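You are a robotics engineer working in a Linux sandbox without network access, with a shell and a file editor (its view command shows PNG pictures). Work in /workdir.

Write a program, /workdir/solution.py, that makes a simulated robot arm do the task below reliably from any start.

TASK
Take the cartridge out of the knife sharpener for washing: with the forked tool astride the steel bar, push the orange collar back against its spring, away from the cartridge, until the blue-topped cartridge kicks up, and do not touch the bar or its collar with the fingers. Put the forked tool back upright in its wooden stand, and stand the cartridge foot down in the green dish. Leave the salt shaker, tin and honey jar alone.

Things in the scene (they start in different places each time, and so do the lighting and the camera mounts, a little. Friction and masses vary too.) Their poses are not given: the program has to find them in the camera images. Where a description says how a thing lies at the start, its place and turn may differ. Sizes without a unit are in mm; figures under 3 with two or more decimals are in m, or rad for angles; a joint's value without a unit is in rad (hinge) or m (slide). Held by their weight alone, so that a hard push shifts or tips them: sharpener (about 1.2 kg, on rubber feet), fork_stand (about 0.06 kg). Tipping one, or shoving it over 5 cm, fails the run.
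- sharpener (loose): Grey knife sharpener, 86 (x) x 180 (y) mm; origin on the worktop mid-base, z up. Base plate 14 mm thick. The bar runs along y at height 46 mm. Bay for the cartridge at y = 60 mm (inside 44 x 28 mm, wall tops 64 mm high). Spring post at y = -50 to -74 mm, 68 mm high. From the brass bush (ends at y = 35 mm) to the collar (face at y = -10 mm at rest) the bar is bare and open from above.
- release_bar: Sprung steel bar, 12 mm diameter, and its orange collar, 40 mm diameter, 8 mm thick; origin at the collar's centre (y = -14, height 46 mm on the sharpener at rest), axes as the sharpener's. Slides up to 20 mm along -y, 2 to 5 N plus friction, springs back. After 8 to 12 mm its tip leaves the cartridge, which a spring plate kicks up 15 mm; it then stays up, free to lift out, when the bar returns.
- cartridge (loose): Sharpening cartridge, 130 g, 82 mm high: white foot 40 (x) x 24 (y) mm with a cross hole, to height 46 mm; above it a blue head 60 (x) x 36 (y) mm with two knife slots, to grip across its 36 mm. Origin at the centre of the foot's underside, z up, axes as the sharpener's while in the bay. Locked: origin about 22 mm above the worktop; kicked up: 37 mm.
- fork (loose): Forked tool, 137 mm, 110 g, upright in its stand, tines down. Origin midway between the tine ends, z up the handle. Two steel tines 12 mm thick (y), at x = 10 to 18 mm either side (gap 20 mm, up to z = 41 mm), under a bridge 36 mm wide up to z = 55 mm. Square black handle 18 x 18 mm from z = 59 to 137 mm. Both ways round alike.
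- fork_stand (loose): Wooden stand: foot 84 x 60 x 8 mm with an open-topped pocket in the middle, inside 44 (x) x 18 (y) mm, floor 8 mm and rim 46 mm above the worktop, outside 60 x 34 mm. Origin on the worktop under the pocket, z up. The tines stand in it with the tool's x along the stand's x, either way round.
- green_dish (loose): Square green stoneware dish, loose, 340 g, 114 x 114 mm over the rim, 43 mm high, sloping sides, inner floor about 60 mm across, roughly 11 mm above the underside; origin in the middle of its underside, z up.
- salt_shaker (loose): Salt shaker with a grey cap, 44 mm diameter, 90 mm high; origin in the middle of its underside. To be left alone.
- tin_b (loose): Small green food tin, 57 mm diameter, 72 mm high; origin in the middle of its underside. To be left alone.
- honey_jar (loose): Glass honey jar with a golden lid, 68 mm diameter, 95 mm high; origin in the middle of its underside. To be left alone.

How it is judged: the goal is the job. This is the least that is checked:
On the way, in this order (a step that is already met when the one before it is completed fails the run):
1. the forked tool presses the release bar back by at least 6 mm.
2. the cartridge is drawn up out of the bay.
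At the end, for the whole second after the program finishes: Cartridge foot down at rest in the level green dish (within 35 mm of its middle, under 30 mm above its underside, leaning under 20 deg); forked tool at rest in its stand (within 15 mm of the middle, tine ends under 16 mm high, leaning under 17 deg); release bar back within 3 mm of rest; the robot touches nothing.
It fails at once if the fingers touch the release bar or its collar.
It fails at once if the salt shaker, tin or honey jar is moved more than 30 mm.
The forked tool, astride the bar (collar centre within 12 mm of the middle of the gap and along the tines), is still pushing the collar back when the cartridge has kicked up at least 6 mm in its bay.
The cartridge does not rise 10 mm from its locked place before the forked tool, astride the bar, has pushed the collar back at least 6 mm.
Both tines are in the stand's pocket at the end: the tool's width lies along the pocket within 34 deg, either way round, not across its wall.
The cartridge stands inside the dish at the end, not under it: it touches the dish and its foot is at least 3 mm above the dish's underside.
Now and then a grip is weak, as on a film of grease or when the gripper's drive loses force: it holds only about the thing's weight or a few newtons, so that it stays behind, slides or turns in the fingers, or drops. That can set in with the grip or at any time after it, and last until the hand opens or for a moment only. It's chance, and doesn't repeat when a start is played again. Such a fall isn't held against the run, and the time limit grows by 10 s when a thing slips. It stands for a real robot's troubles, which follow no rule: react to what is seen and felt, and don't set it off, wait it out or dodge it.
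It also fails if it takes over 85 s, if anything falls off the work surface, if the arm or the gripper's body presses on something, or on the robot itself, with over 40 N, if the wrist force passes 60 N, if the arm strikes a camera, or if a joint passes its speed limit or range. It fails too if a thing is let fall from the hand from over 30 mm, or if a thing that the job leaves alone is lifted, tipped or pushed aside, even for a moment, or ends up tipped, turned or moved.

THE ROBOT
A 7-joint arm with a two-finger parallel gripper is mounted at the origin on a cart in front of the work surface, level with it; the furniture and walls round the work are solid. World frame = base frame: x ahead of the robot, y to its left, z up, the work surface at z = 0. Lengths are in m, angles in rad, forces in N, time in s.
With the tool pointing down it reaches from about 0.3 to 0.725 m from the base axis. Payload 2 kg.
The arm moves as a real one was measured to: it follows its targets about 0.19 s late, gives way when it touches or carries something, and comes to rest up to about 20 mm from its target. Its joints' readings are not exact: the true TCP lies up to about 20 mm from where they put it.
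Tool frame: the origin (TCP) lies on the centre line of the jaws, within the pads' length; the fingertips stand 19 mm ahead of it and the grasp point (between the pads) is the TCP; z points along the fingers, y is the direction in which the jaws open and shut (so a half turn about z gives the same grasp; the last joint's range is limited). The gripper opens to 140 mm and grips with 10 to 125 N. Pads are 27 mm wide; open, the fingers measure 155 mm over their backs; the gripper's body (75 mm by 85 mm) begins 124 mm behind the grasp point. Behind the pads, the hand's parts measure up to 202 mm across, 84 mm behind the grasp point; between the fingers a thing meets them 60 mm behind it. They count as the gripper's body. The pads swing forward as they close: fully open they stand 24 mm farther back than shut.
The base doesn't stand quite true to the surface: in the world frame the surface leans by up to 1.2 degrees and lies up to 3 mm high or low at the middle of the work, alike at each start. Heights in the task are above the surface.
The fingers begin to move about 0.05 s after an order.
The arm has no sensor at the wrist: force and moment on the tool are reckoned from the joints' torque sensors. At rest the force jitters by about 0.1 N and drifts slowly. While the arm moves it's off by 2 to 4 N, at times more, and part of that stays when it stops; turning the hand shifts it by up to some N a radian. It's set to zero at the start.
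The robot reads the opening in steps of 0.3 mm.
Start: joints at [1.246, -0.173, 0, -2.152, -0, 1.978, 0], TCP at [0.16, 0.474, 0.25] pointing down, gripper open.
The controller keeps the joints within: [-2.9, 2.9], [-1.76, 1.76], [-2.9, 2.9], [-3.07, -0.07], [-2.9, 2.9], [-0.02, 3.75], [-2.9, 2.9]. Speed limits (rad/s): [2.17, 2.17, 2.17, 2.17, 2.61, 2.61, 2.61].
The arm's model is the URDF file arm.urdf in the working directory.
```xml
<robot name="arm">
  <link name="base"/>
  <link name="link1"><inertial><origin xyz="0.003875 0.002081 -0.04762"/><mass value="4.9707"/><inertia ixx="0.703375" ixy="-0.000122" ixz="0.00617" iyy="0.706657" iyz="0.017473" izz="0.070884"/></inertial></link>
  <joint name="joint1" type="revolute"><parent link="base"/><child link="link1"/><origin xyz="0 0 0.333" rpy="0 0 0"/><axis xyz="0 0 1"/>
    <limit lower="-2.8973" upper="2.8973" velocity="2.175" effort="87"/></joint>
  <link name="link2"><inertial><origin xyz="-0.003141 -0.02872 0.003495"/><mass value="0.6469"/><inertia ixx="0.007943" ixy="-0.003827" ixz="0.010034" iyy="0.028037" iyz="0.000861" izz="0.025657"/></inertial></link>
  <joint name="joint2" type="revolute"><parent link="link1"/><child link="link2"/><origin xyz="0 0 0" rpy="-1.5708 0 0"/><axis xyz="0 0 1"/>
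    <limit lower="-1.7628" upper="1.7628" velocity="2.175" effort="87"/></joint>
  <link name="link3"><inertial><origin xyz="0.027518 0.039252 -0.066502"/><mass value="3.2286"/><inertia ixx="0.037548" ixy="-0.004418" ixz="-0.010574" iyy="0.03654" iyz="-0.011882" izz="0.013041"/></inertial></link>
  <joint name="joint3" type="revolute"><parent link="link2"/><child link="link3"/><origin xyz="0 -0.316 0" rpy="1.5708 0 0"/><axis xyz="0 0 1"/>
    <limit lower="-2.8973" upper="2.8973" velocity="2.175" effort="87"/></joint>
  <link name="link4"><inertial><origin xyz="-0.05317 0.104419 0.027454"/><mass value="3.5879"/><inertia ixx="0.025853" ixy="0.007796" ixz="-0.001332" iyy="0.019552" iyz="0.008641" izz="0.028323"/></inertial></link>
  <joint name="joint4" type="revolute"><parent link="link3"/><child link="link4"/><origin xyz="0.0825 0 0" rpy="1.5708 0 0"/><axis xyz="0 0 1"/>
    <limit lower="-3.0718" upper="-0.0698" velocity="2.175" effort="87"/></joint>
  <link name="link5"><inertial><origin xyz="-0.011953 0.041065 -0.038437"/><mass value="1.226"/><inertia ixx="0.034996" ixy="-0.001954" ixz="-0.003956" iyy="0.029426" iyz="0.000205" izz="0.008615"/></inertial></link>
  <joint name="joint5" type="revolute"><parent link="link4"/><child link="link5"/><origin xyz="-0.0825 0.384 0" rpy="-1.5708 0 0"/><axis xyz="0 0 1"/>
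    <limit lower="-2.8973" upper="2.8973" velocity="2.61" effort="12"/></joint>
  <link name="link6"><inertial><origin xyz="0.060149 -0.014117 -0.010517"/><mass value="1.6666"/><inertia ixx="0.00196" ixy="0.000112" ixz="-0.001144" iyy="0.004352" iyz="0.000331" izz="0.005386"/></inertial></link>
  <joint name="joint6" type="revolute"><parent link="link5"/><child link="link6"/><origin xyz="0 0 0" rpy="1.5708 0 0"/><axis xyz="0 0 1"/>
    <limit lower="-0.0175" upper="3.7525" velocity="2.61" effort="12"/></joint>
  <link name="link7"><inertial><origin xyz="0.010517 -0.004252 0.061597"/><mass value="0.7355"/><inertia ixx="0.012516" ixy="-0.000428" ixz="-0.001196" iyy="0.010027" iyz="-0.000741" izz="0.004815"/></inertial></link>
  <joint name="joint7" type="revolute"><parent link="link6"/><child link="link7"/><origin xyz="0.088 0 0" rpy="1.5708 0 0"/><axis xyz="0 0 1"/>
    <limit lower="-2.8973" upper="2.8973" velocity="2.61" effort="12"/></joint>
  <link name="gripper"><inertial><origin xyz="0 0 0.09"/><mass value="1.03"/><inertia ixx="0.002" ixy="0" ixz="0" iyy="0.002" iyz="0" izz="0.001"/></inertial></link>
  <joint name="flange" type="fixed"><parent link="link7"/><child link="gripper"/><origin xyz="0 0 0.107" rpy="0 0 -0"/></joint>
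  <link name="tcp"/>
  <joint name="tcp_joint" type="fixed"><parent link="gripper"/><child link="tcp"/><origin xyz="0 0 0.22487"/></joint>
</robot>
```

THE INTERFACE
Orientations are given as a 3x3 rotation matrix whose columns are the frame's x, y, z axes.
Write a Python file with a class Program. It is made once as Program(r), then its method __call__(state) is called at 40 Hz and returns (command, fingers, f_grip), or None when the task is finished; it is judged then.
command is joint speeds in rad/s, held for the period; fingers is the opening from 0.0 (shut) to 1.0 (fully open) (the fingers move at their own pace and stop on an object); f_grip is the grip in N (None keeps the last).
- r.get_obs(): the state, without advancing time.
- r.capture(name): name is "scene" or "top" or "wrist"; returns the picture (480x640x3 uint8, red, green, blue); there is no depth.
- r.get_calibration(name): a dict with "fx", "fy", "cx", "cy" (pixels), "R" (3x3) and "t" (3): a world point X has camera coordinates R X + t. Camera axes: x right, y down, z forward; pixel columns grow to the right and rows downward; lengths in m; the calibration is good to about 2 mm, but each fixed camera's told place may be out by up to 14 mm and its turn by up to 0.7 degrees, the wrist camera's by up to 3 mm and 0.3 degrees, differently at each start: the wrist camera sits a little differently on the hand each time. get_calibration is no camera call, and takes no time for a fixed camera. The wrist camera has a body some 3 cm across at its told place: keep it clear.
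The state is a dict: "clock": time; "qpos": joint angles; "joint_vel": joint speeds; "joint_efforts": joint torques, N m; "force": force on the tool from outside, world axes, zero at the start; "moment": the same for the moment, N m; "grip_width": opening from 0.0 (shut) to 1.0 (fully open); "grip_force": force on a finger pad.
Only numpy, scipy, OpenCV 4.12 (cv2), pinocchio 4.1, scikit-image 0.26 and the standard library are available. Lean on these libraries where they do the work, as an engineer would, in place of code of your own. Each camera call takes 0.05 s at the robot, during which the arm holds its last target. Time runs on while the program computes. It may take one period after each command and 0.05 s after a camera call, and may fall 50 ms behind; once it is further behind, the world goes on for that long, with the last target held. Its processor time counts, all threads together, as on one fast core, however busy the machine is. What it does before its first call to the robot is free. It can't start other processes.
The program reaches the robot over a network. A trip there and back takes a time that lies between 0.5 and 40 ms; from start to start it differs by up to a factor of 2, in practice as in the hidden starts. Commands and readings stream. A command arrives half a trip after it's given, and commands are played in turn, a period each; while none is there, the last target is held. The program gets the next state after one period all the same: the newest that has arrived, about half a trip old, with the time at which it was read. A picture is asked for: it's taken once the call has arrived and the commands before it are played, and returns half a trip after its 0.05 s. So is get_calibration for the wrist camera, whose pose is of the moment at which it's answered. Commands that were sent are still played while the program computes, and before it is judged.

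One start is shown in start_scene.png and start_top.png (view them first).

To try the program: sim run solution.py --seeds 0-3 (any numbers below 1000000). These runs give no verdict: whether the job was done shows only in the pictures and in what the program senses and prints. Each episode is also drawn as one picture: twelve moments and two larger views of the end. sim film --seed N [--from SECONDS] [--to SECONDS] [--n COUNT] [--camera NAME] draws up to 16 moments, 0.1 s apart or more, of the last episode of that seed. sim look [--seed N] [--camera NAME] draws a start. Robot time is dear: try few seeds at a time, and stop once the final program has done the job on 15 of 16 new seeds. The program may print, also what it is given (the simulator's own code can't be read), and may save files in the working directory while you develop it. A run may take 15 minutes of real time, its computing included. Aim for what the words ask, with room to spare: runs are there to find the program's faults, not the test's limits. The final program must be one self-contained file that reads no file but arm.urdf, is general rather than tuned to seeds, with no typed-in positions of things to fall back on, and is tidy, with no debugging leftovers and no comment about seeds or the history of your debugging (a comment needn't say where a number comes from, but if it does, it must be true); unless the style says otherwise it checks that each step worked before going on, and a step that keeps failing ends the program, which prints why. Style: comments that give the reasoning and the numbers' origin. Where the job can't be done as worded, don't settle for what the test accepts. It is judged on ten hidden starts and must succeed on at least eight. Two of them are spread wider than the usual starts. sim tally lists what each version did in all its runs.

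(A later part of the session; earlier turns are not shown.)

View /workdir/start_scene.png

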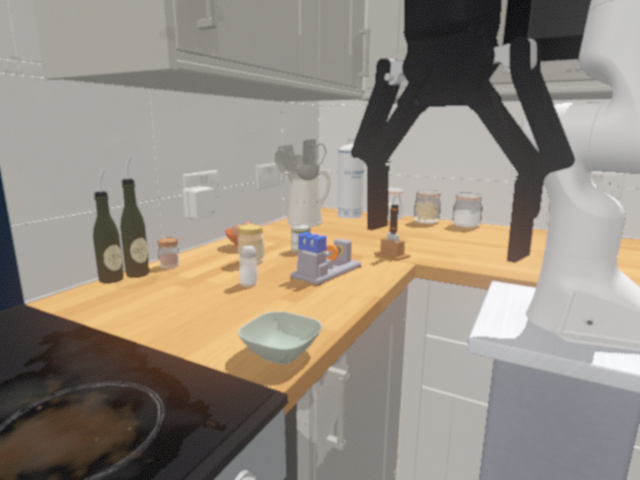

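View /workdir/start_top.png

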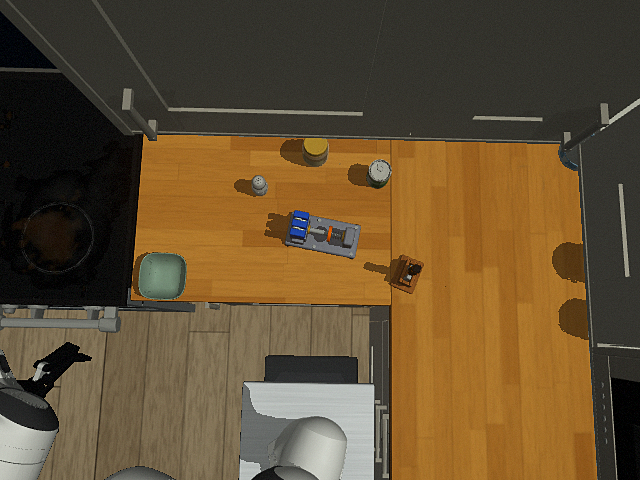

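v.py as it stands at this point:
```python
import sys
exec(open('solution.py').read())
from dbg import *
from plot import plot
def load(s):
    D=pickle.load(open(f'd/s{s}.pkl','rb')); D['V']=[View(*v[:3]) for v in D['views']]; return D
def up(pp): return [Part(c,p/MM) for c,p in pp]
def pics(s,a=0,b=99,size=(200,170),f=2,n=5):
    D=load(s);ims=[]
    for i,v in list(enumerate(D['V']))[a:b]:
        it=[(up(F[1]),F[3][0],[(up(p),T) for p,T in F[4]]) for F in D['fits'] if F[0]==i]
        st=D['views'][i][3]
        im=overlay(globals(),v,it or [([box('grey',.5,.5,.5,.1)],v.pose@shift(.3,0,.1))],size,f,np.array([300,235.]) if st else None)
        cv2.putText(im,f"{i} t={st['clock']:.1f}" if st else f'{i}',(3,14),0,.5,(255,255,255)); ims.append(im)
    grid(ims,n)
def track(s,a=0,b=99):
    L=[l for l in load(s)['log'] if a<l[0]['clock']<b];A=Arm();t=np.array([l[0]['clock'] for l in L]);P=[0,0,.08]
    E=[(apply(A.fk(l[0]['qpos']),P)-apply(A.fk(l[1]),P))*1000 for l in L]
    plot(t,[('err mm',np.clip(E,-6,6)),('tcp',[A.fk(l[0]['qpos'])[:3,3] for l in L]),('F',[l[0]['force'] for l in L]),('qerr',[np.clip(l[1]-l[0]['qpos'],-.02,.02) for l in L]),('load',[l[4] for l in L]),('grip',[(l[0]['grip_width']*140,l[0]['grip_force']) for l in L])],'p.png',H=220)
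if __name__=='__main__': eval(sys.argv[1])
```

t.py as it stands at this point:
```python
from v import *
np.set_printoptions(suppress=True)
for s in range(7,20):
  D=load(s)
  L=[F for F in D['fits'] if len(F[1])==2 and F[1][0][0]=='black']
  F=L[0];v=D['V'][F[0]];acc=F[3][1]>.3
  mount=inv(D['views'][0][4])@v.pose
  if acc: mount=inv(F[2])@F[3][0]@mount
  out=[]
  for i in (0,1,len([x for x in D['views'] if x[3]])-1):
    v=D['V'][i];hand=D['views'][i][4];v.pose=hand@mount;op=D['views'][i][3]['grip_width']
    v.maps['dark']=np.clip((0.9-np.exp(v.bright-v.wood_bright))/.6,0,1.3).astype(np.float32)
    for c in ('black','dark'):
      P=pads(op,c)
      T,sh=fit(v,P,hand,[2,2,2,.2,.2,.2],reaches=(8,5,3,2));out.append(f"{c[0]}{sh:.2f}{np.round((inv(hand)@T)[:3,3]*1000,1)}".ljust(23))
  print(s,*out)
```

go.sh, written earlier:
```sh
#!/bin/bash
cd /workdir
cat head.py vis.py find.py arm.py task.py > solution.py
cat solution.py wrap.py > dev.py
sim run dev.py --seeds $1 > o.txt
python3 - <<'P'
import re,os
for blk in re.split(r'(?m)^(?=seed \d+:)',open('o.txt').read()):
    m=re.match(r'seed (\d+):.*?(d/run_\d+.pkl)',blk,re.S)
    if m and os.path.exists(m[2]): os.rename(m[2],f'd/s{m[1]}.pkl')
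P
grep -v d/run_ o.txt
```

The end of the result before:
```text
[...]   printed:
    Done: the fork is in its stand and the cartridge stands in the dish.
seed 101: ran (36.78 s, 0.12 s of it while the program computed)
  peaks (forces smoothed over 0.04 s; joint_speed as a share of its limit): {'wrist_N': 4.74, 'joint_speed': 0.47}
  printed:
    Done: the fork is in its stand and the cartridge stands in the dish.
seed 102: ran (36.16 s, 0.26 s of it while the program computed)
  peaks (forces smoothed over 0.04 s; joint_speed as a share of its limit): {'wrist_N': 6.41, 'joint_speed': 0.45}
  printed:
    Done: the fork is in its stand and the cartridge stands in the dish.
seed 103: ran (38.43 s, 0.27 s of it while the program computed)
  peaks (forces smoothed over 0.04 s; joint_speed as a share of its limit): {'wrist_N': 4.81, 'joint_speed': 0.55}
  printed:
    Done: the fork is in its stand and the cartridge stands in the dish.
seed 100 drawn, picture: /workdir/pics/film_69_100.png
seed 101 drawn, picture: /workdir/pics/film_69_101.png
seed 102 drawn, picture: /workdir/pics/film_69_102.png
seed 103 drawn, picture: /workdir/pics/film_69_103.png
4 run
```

```bash
cd /workdir && cat > ends.py <<'E'
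import sys,glob,cv2,numpy as np
ims=[]
for s in sys.argv[1:]:
    f=max(glob.glob(f'pics/film_*_{s}.png'),key=lambda n:int(n.split('_')[1]));im=cv2.imread(f)
    w=im[675+60:675+330,120:450];t=im[675+90:675+360,600+100:600+560];sc=cv2.resize(im[450+60:450+200,900:1130],(444,270))
    r=np.hstack([w,t,sc]);r=cv2.resize(r,None,fx=1.4,fy=1.4,interpolation=cv2.INTER_CUBIC);cv2.putText(r,s,(5,25),0,.9,(255,255,255),2);ims.append(r)
cv2.imwrite('m.png',np.vstack(ims))
E
python3 ends.py 100 101 102 103
```

View /workdir/m.png

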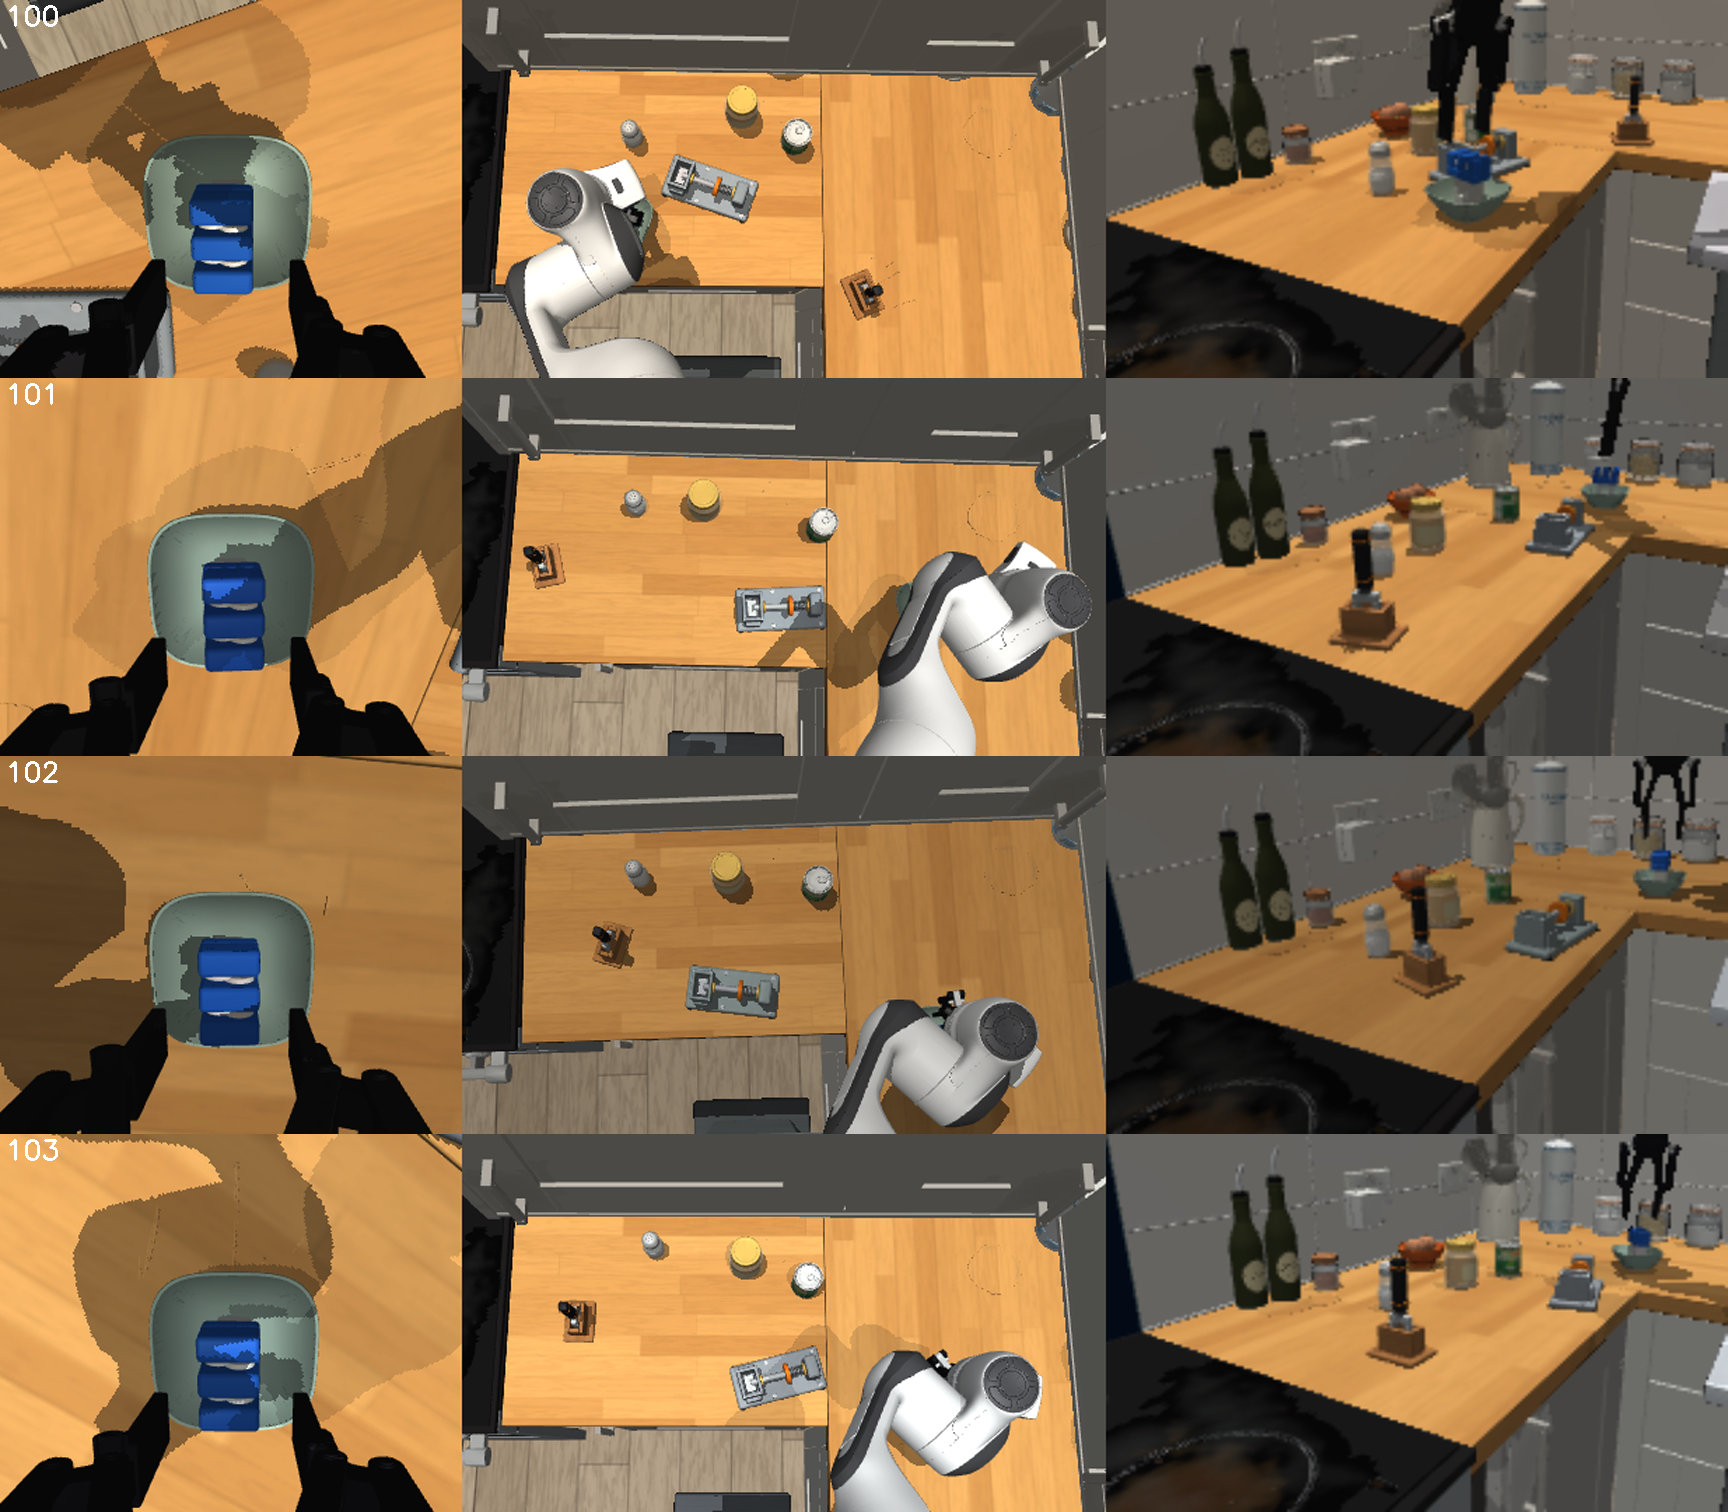

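```bash
cd /workdir && sim run solution.py --seeds 104-107 | grep -v drawn; python3 ends.py 104 105 106 107
```

View /workdir/m.png

```text
seed 104: ran (38.5 s, 0.28 s of it while the program computed)
  peaks (forces smoothed over 0.04 s; joint_speed as a share of its limit): {'wrist_N': 4.31, 'joint_speed': 0.47}
  printed:
    27.6 s: take_cartridge: the grip on the cartridge does not hold.
    Done: the fork is in its stand and the cartridge stands in the dish.
seed 105: ran (36.93 s, 0.23 s of it while the program computed)
  peaks (forces smoothed over 0.04 s; joint_speed as a share of its limit): {'wrist_N': 4.58, 'joint_speed': 0.55}
  printed:
    Done: the fork is in its stand and the cartridge stands in the dish.
seed 106: ran (36.39 s, 0.24 s of it while the program computed)
  peaks (forces smoothed over 0.04 s; joint_speed as a share of its limit): {'wrist_N': 4.57, 'joint_speed': 0.5}
  printed:
    Done: the fork is in its stand and the cartridge stands in the dish.
seed 107: ran (36.39 s, 0.38 s of it while the program computed)
  peaks (forces smoothed over 0.04 s; joint_speed as a share of its limit): {'wrist_N': 6.77, 'joint_speed': 0.51}
  printed:
    Done: the fork is in its stand and the cartridge stands in the dish.
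4 run
```

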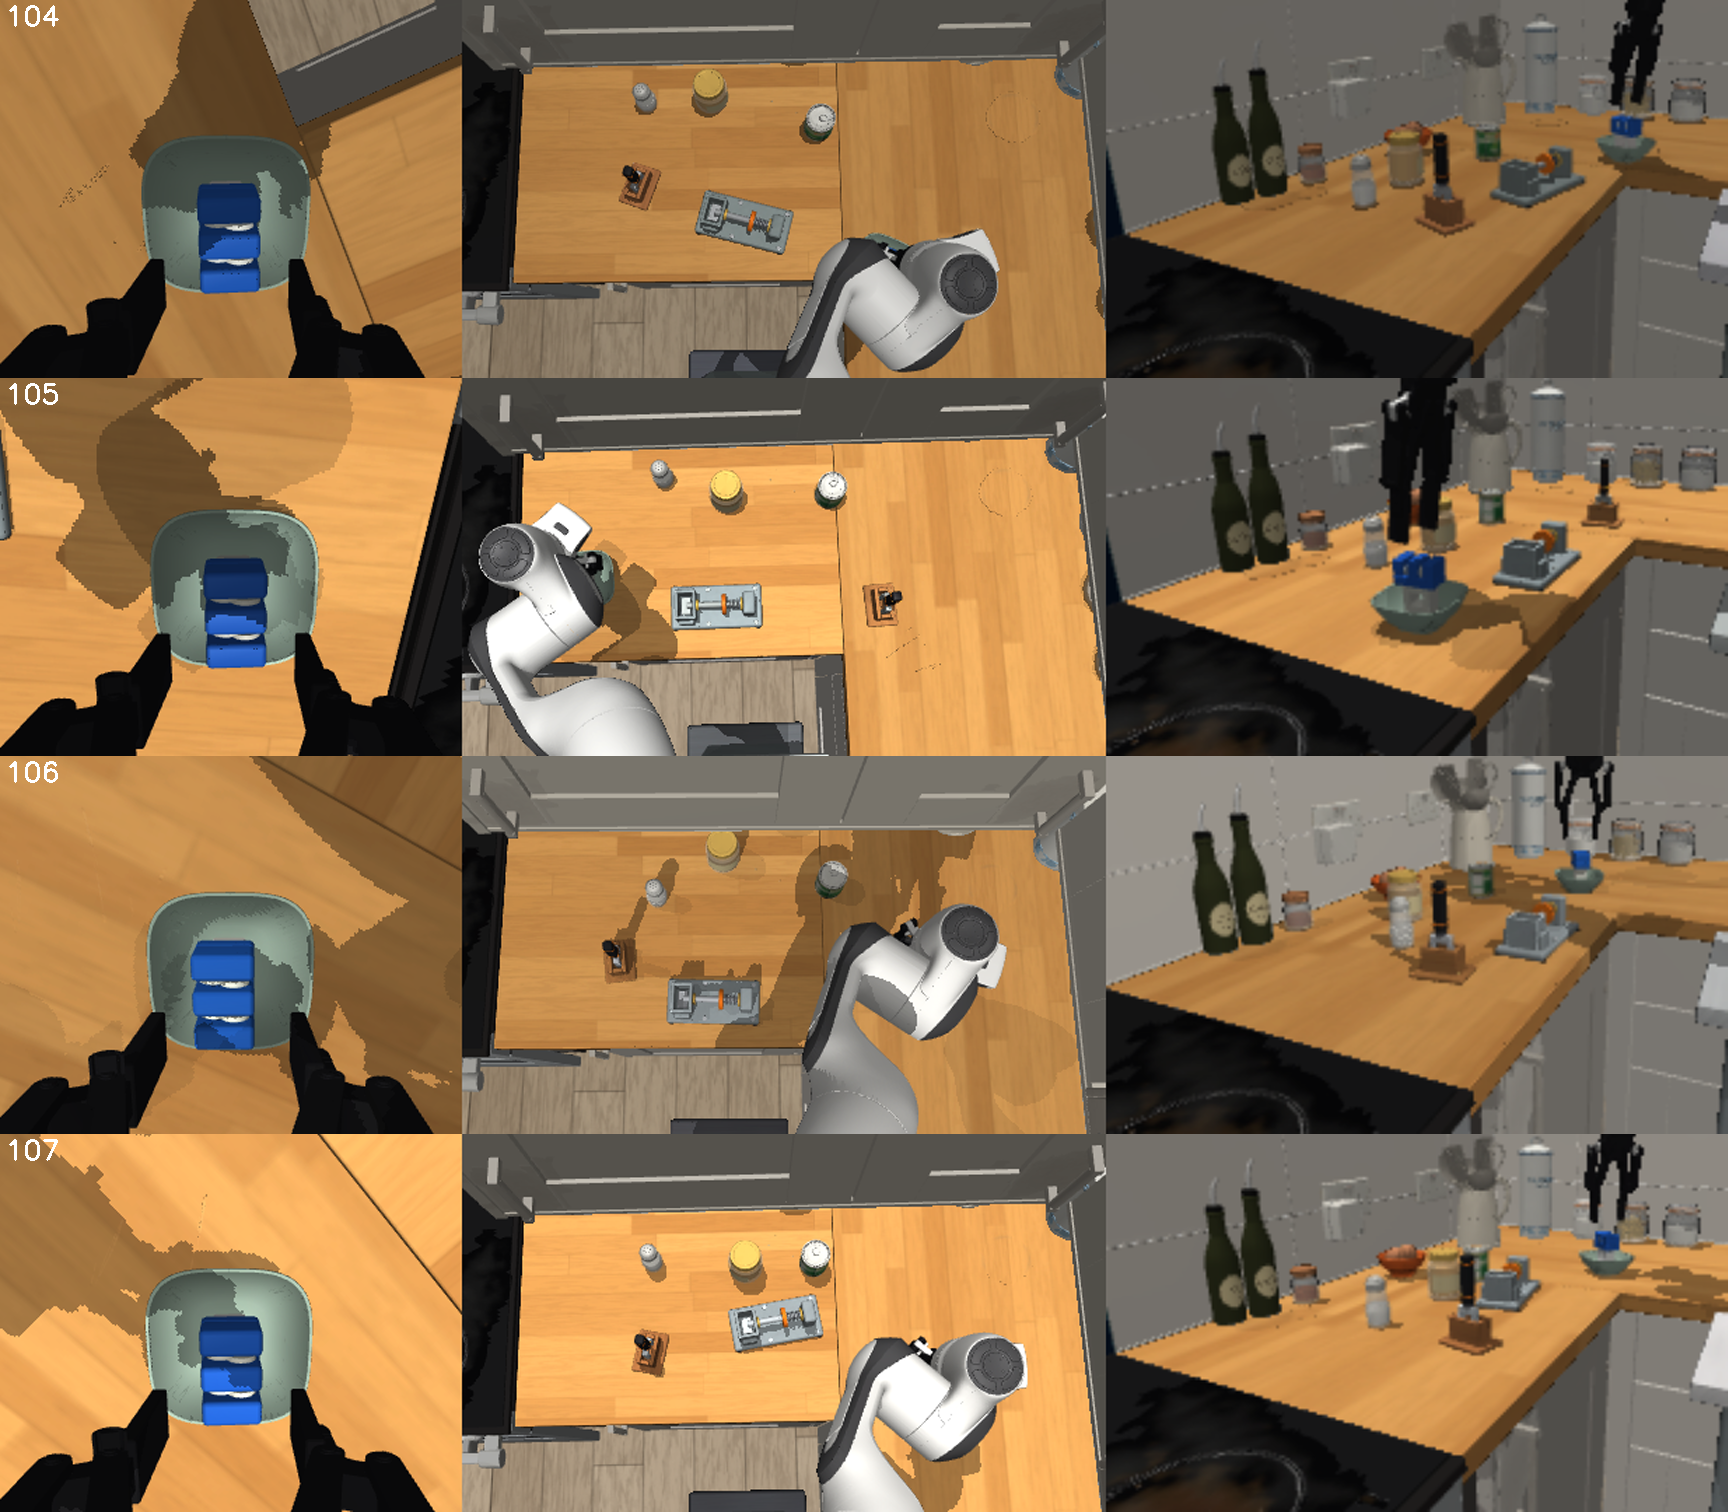

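```bash
cd /workdir && for s in 101 102 104 105; do sim film --seed $s --from 0 --to 36 --n 2 --camera top | tail -1; done; python3 -c "
import cv2,glob
for f in sorted(glob.glob('pics/part_*_10[1245].png')): print(f,cv2.imread(f).shape)"
```

```text
picture: /workdir/pics/part_6_101.png
picture: /workdir/pics/part_7_102.png
picture: /workdir/pics/part_8_104.png
picture: /workdir/pics/part_9_105.png
pics/part_6_101.png (450, 1200, 3)
pics/part_7_102.png (450, 1200, 3)
pics/part_8_104.png (450, 1200, 3)
pics/part_9_105.png (450, 1200, 3)
```

```bash
cd /workdir && python3 -c "
import cv2,glob,numpy as np
for f in sorted(glob.glob('pics/part_*_10[1245].png')):
    im=cv2.imread(f).astype(float);out=[]
    for h in (im[:,:600],im[:,600:]):
        b,g,r=h.transpose(2,0,1);m=((r>1.75*g)&(r>2.8*b)&(r>110)).astype(np.uint8);m[:,:230]=0;m[:,380:]=0;m[:140]=0
        n,l,st,c=cv2.connectedComponentsWithStats(m);k=1+st[1:,4].argmax();out.append((c[k].round(2),st[k,4]))
    print(f,out)
"
```

```bash
cd /workdir && sim run solution.py --seeds 108-111 | grep -v drawn; python3 ends.py 108 109 110 111
```

View /workdir/m.png

```text
pics/part_6_101.png [(array([334.43, 252.11]), np.int32(35)), (array([334.44, 252.12]), np.int32(34))]
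pics/part_7_102.png [(array([298.29, 256.38]), np.int32(34)), (array([298.24, 256.24]), np.int32(34))]
pics/part_8_104.png [(array([306.71, 247.43]), np.int32(42)), (array([306.38, 247.58]), np.int32(45))]
pics/part_9_105.png [(array([286.94, 254.83]), np.int32(18)), (array([286.89, 255.  ]), np.int32(19))]
```

```text
seed 108: ran (29.66 s, 3.65 s of it while the program computed)
  peaks (forces smoothed over 0.04 s; joint_speed as a share of its limit): {'wrist_N': 2.23, 'joint_speed': 0.35}
  printed:
    3.0 s: take_fork: the fork is not standing in its pocket.
    7.0 s: take_fork: the fork is not standing in its pocket.
    11.0 s: take_fork: the fork is not standing in its pocket.
    24.0 s: stow_fork: the fork is not standing in its pocket.
    28.4 s: take_fork: the fork is not standing in its pocket.
    Stopped: take_fork keeps failing.
seed 109: ran (41.71 s, 0.29 s of it while the program computed)
  peaks (forces smoothed over 0.04 s; joint_speed as a share of its limit): {'wrist_N': 4.31, 'joint_speed': 0.55}
  printed:
    Done: the fork is in its stand and the cartridge stands in the dish.
seed 110: ran (38.19 s, 0.22 s of it while the program computed)
  peaks (forces smoothed over 0.04 s; joint_speed as a share of its limit): {'wrist_N': 7.19, 'joint_speed': 0.51}
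  printed:
    11.1 s: gripping the fork afresh on the sharpener.
    Done: the fork is in its stand and the cartridge stands in the dish.
seed 111: ran (37.0 s, 0.17 s of it while the program computed)
  peaks (forces smoothed over 0.04 s; joint_speed as a share of its limit): {'wrist_N': 4.49, 'joint_speed': 0.51}
  printed:
    Done: the fork is in its stand and the cartridge stands in the dish.
4 run
```

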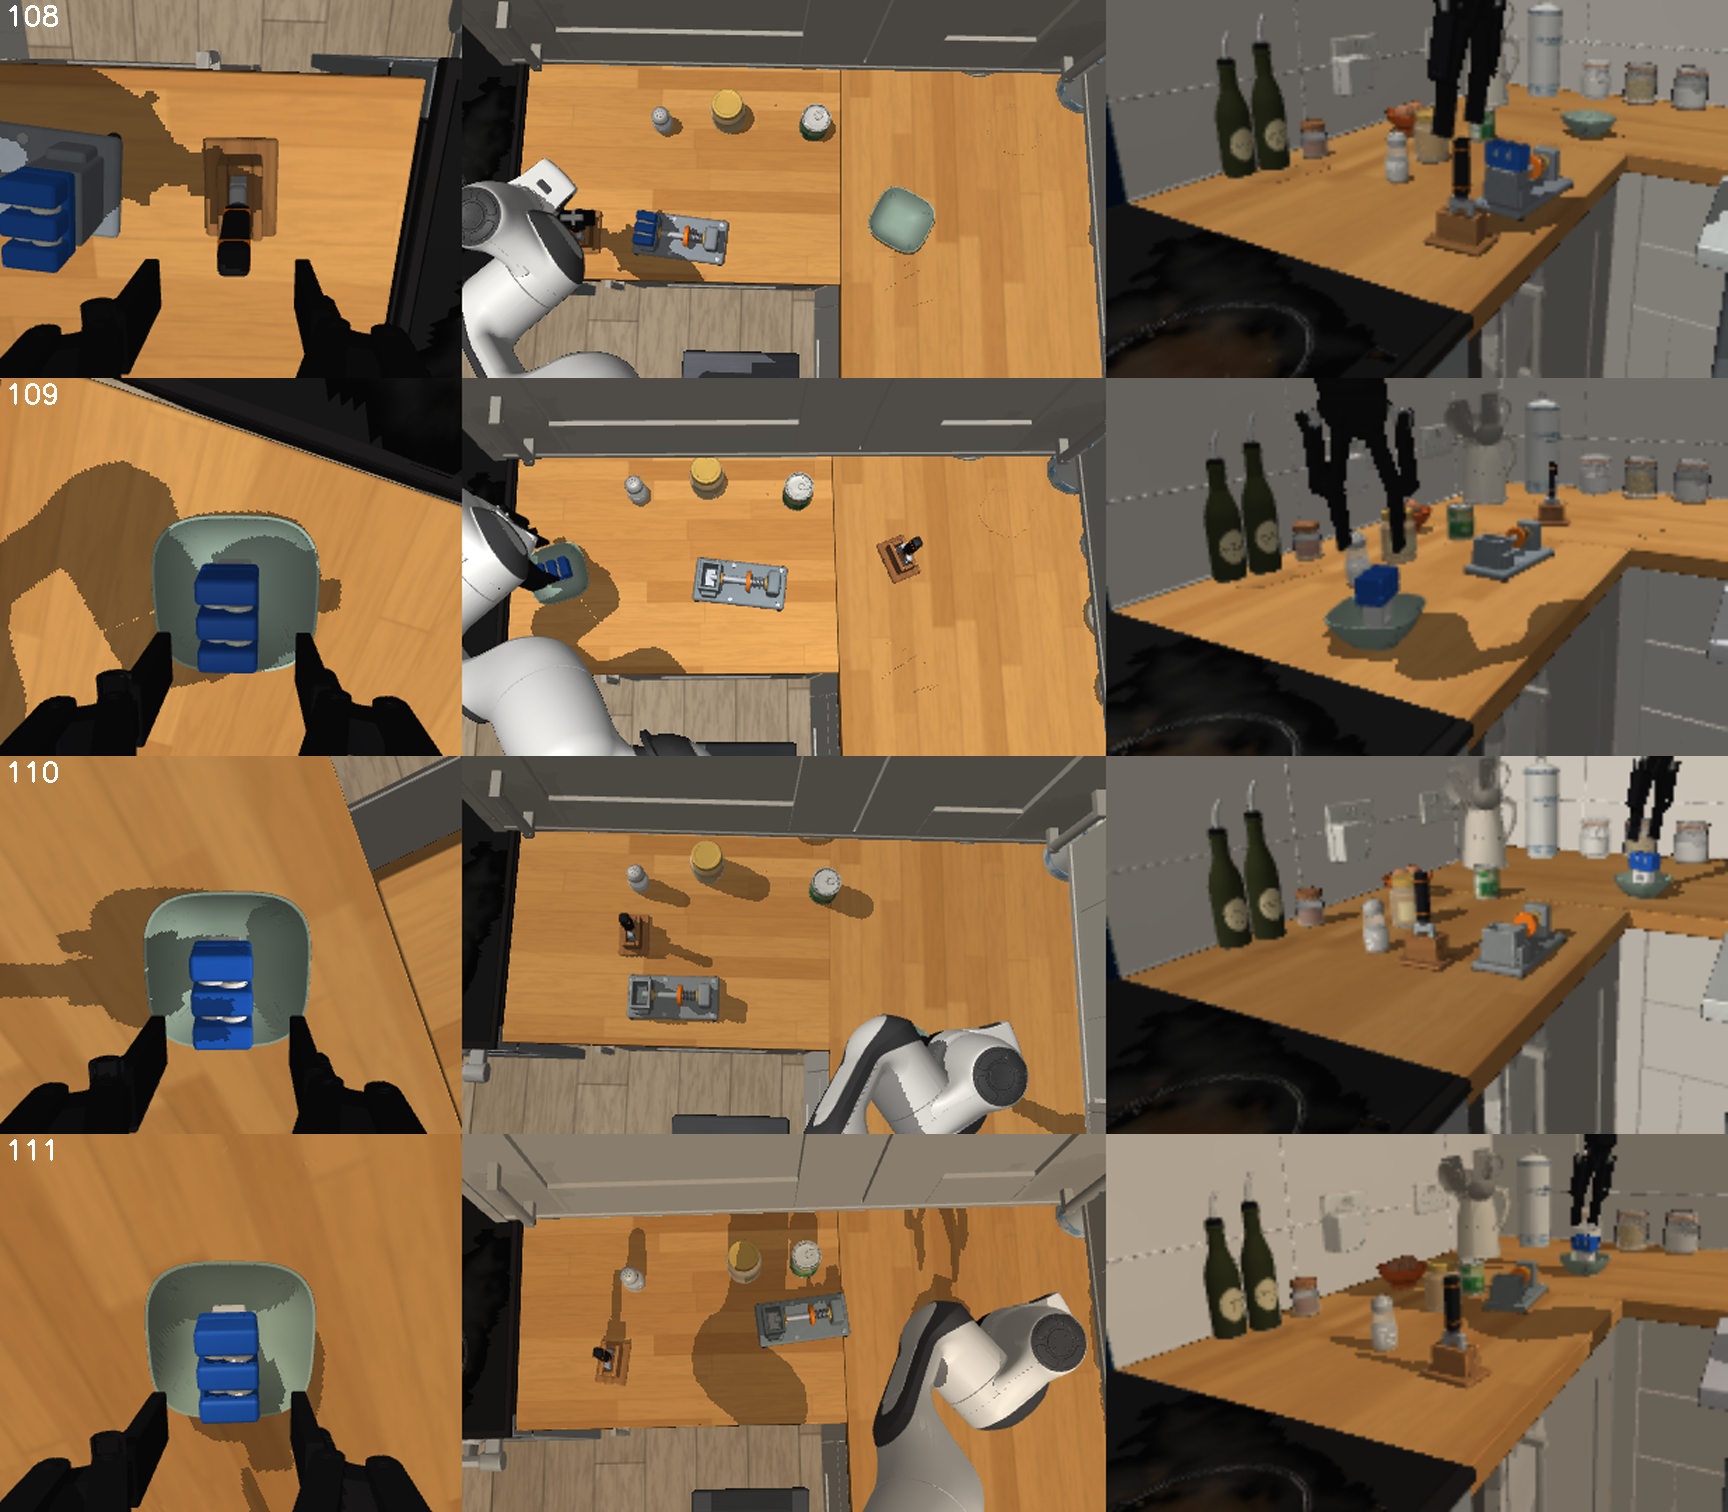

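```bash
cd /workdir && cat > stop.py <<'E'
_P4=Program
class Program(_P4):
    def __call__(s,st):
        if st['clock']>8: s.steps=iter(())
        return super().__call__(st)
E
./go.sh 108 stop.py; cat > t.py <<'E'
from v import *
from scipy.spatial.transform import Rotation as Ro
f=lambda x:str(np.round(x[:3,3]*1000,1))+str(np.round(Ro.from_matrix(x[:3,:3]).as_euler('ZYX',degrees=True),1))
np.set_printoptions(suppress=True)
ims=[]
for s in (108,17,18,19,15,16,13,12,11,10,9,8,7):
  D=load(s)
  for k,F in enumerate(D['fits']):
    if len(F[1])==len(FORK.parts) and len(F[4])==2 and F[4][1][0][0][0]=='brown':
      v=D['V'][F[0]];sc=[(up(p),T) for p,T in F[4]];T=F[3][0]
      print(s,F[0],f(inv(sc[1][1])@T),round(F[3][1],2),[round(float(agreement(v,FORK.parts,T,sc,c)),2) for c in('band','black','grey')])
      if s==108 or len(ims)<4: ims.append(overlay(globals(),v,[(FORK.parts,T,sc),(STAND,sc[1][1],[])],(110,150),4,np.array([290,205.])))
grid(ims,4)
E
python3 t.py
```

View /workdir/m.png

```text
seed 108: ran (9.32 s, 0.52 s of it while the program computed)
  peaks (forces smoothed over 0.04 s; joint_speed as a share of its limit): {'wrist_N': 1.6, 'joint_speed': 0.35}
  printed:
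    0.0 slant 8.0 0.02
    0.0 swing margin 90.89 z 0.25 0.22
    1.9 stand [450.9 305.9   0.3][ 3.2 -0.7 -0.2] d [19.9 11.7  0.3][ 1.6 -0.7 -0.2] 0.64
    1.9 swing margin 76.61 z 0.22 0.19
    3.0 stand [450.2 306.2  -0. ][ 3.  -1.4 -0.3] d [-0.7  0.3 -0.4][-0.1 -0.6 -0. ] 0.98
    3.0 s: take_fork: the fork is not standing in its pocket.
    3.7 swing margin 44.45 z 0.21 0.22
    4.7 sharpener [451.5 112.6  -0.9][-4.1 -2.   0.7] d [ 7.  -4.  -1.3][ 1.9 -2.   0.7] 0.92
    4.7 stand [452.4 303.2   0.7][ 3.3 -2.1  0.3] d [ 2.1 -3.2  0.7][ 0.3 -0.7  0.6] 1.0
    4.7 slant 8.0 0.02
    4.7 swing margin 44.48 z 0.22 0.19
    6.5 stand [450.2 306.5   0.1][ 3.3 -1.9 -0.1] d [-2.   3.5 -0.5][-0.   0.1 -0.4] 0.97
    6.5 s: take_fork: the fork is not standing in its pocket.
    7.2 swing margin 44.45 z 0.21 0.22
seed 108 drawn, picture: /workdir/pics/film_78_108.png
1 run
108 1 [-0.5 -0.1  7.4][ 0.  -0.2  0.3] 0.45 [0.64, 0.07, 1.0]
108 4 [-0.   0.1  8. ][ 0.4 -0.   0. ] 0.47 [0.7, 0.0, 1.0]
17 1 [-0.3 -0.1  8. ][ 0.3  0.3 -0.1] 0.8 [0.69, 0.91, 1.0]
17 13 [-0.4 -3.   8. ][ 0.3  0.6 -0.2] 0.8 [0.7, 0.95, 0.9]
18 1 [-0.6  0.2  8. ][0.4 0.1 0.1] 0.81 [0.71, 0.93, 1.0]
18 14 [ 1.4 -2.1  8.6][-0.1  0.2 -0.3] 0.83 [0.71, 0.98, 1.0]
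19 1 [0.  0.1 8. ][ 0.  -0.3 -0. ] 0.8 [0.76, 0.8, 1.0]
19 14 [ 1.9 -1.8  8.9][-0.2  0.   0.1] 0.69 [0.78, 0.49, 1.0]
15 1 [-0.5 -0.1  8. ][-0.   0.4 -0.3] 0.71 [0.57, 0.88, 1.0]
15 10 [ 2.7 -0.7  8.7][0.1 0.4 0.1] 0.66 [0.48, 0.86, 1.0]
15 11 [ 2.6 -0.9  8. ][-0.1  0.9 -0.2] 0.73 [0.57, 0.93, 1.0]
15 23 [ 0.9 -1.8  8.6][-0.2  0.7 -0.2] 0.73 [0.61, 0.84, 1.0]
16 1 [-0.3 -0.1  7.2][-0.1 -0.4  0.3] 0.61 [0.68, 0.43, 1.0]
16 13 [ 1.1 -0.5  8. ][-0.  -0.1  0.2] 0.61 [0.7, 0.4, 1.0]
13 1 [-0.5 -0.3  8. ][-0.6  0.4 -0. ] 0.85 [0.77, 0.94, 1.0]
13 12 [1.5 2.1 9.3][-0.2  0.1 -0.1] 0.86 [0.78, 0.91, 1.0]
13 13 [2.2 1.7 8.6][-0.4 -0.5  0.1] 0.77 [0.64, 0.91, 1.0]
13 25 [ 1.6 -0.1  8.7][0.2 0.  0.2] 0.84 [0.74, 0.95, 1.0]
12 1 [-0.4  0.1  8. ][ 0.5  0.6 -0.3] 0.77 [0.65, 0.91, 1.0]
12 13 [ 0.5 -2.4  8.6][ 0.5  0.4 -0.6] 0.81 [0.67, 0.98, 1.0]
11 1 [-0.3  0.3  8. ][0.2 0.2 0.1] 0.78 [0.65, 0.93, 1.0]
11 15 [ 0.8 -2.8  8.6][-0.7  0.3 -0.1] 0.76 [0.61, 0.95, 0.9]
10 1 [-0.3 -0.2  8. ][0.1 0.1 0. ] 0.8 [0.7, 0.91, 1.0]
10 4 [ 0.1 -3.   8. ][ 0.1  0.4 -0.1] 0.8 [0.7, 0.91, 1.0]
10 16 [-0.7 -2.5  8. ][ 0.1  0.2 -0.4] 0.81 [0.71, 0.93, 1.0]
9 1 [ 0.1 -0.2  8. ][-0.4  0.3 -0.2] 0.78 [0.65, 0.94, 1.0]
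9 13 [-0.  -2.7  8. ][-0.3  0.4  0.1] 0.79 [0.64, 0.95, 1.0]
7 1 [-0.5  0.   8. ][0.1 0.3 0. ] 0.87 [0.83, 0.9, 1.0]
7 13 [ 1.7 -0.6  8.9][ 0.1  0.2 -0.5] 0.87 [0.81, 0.94, 1.0]
```

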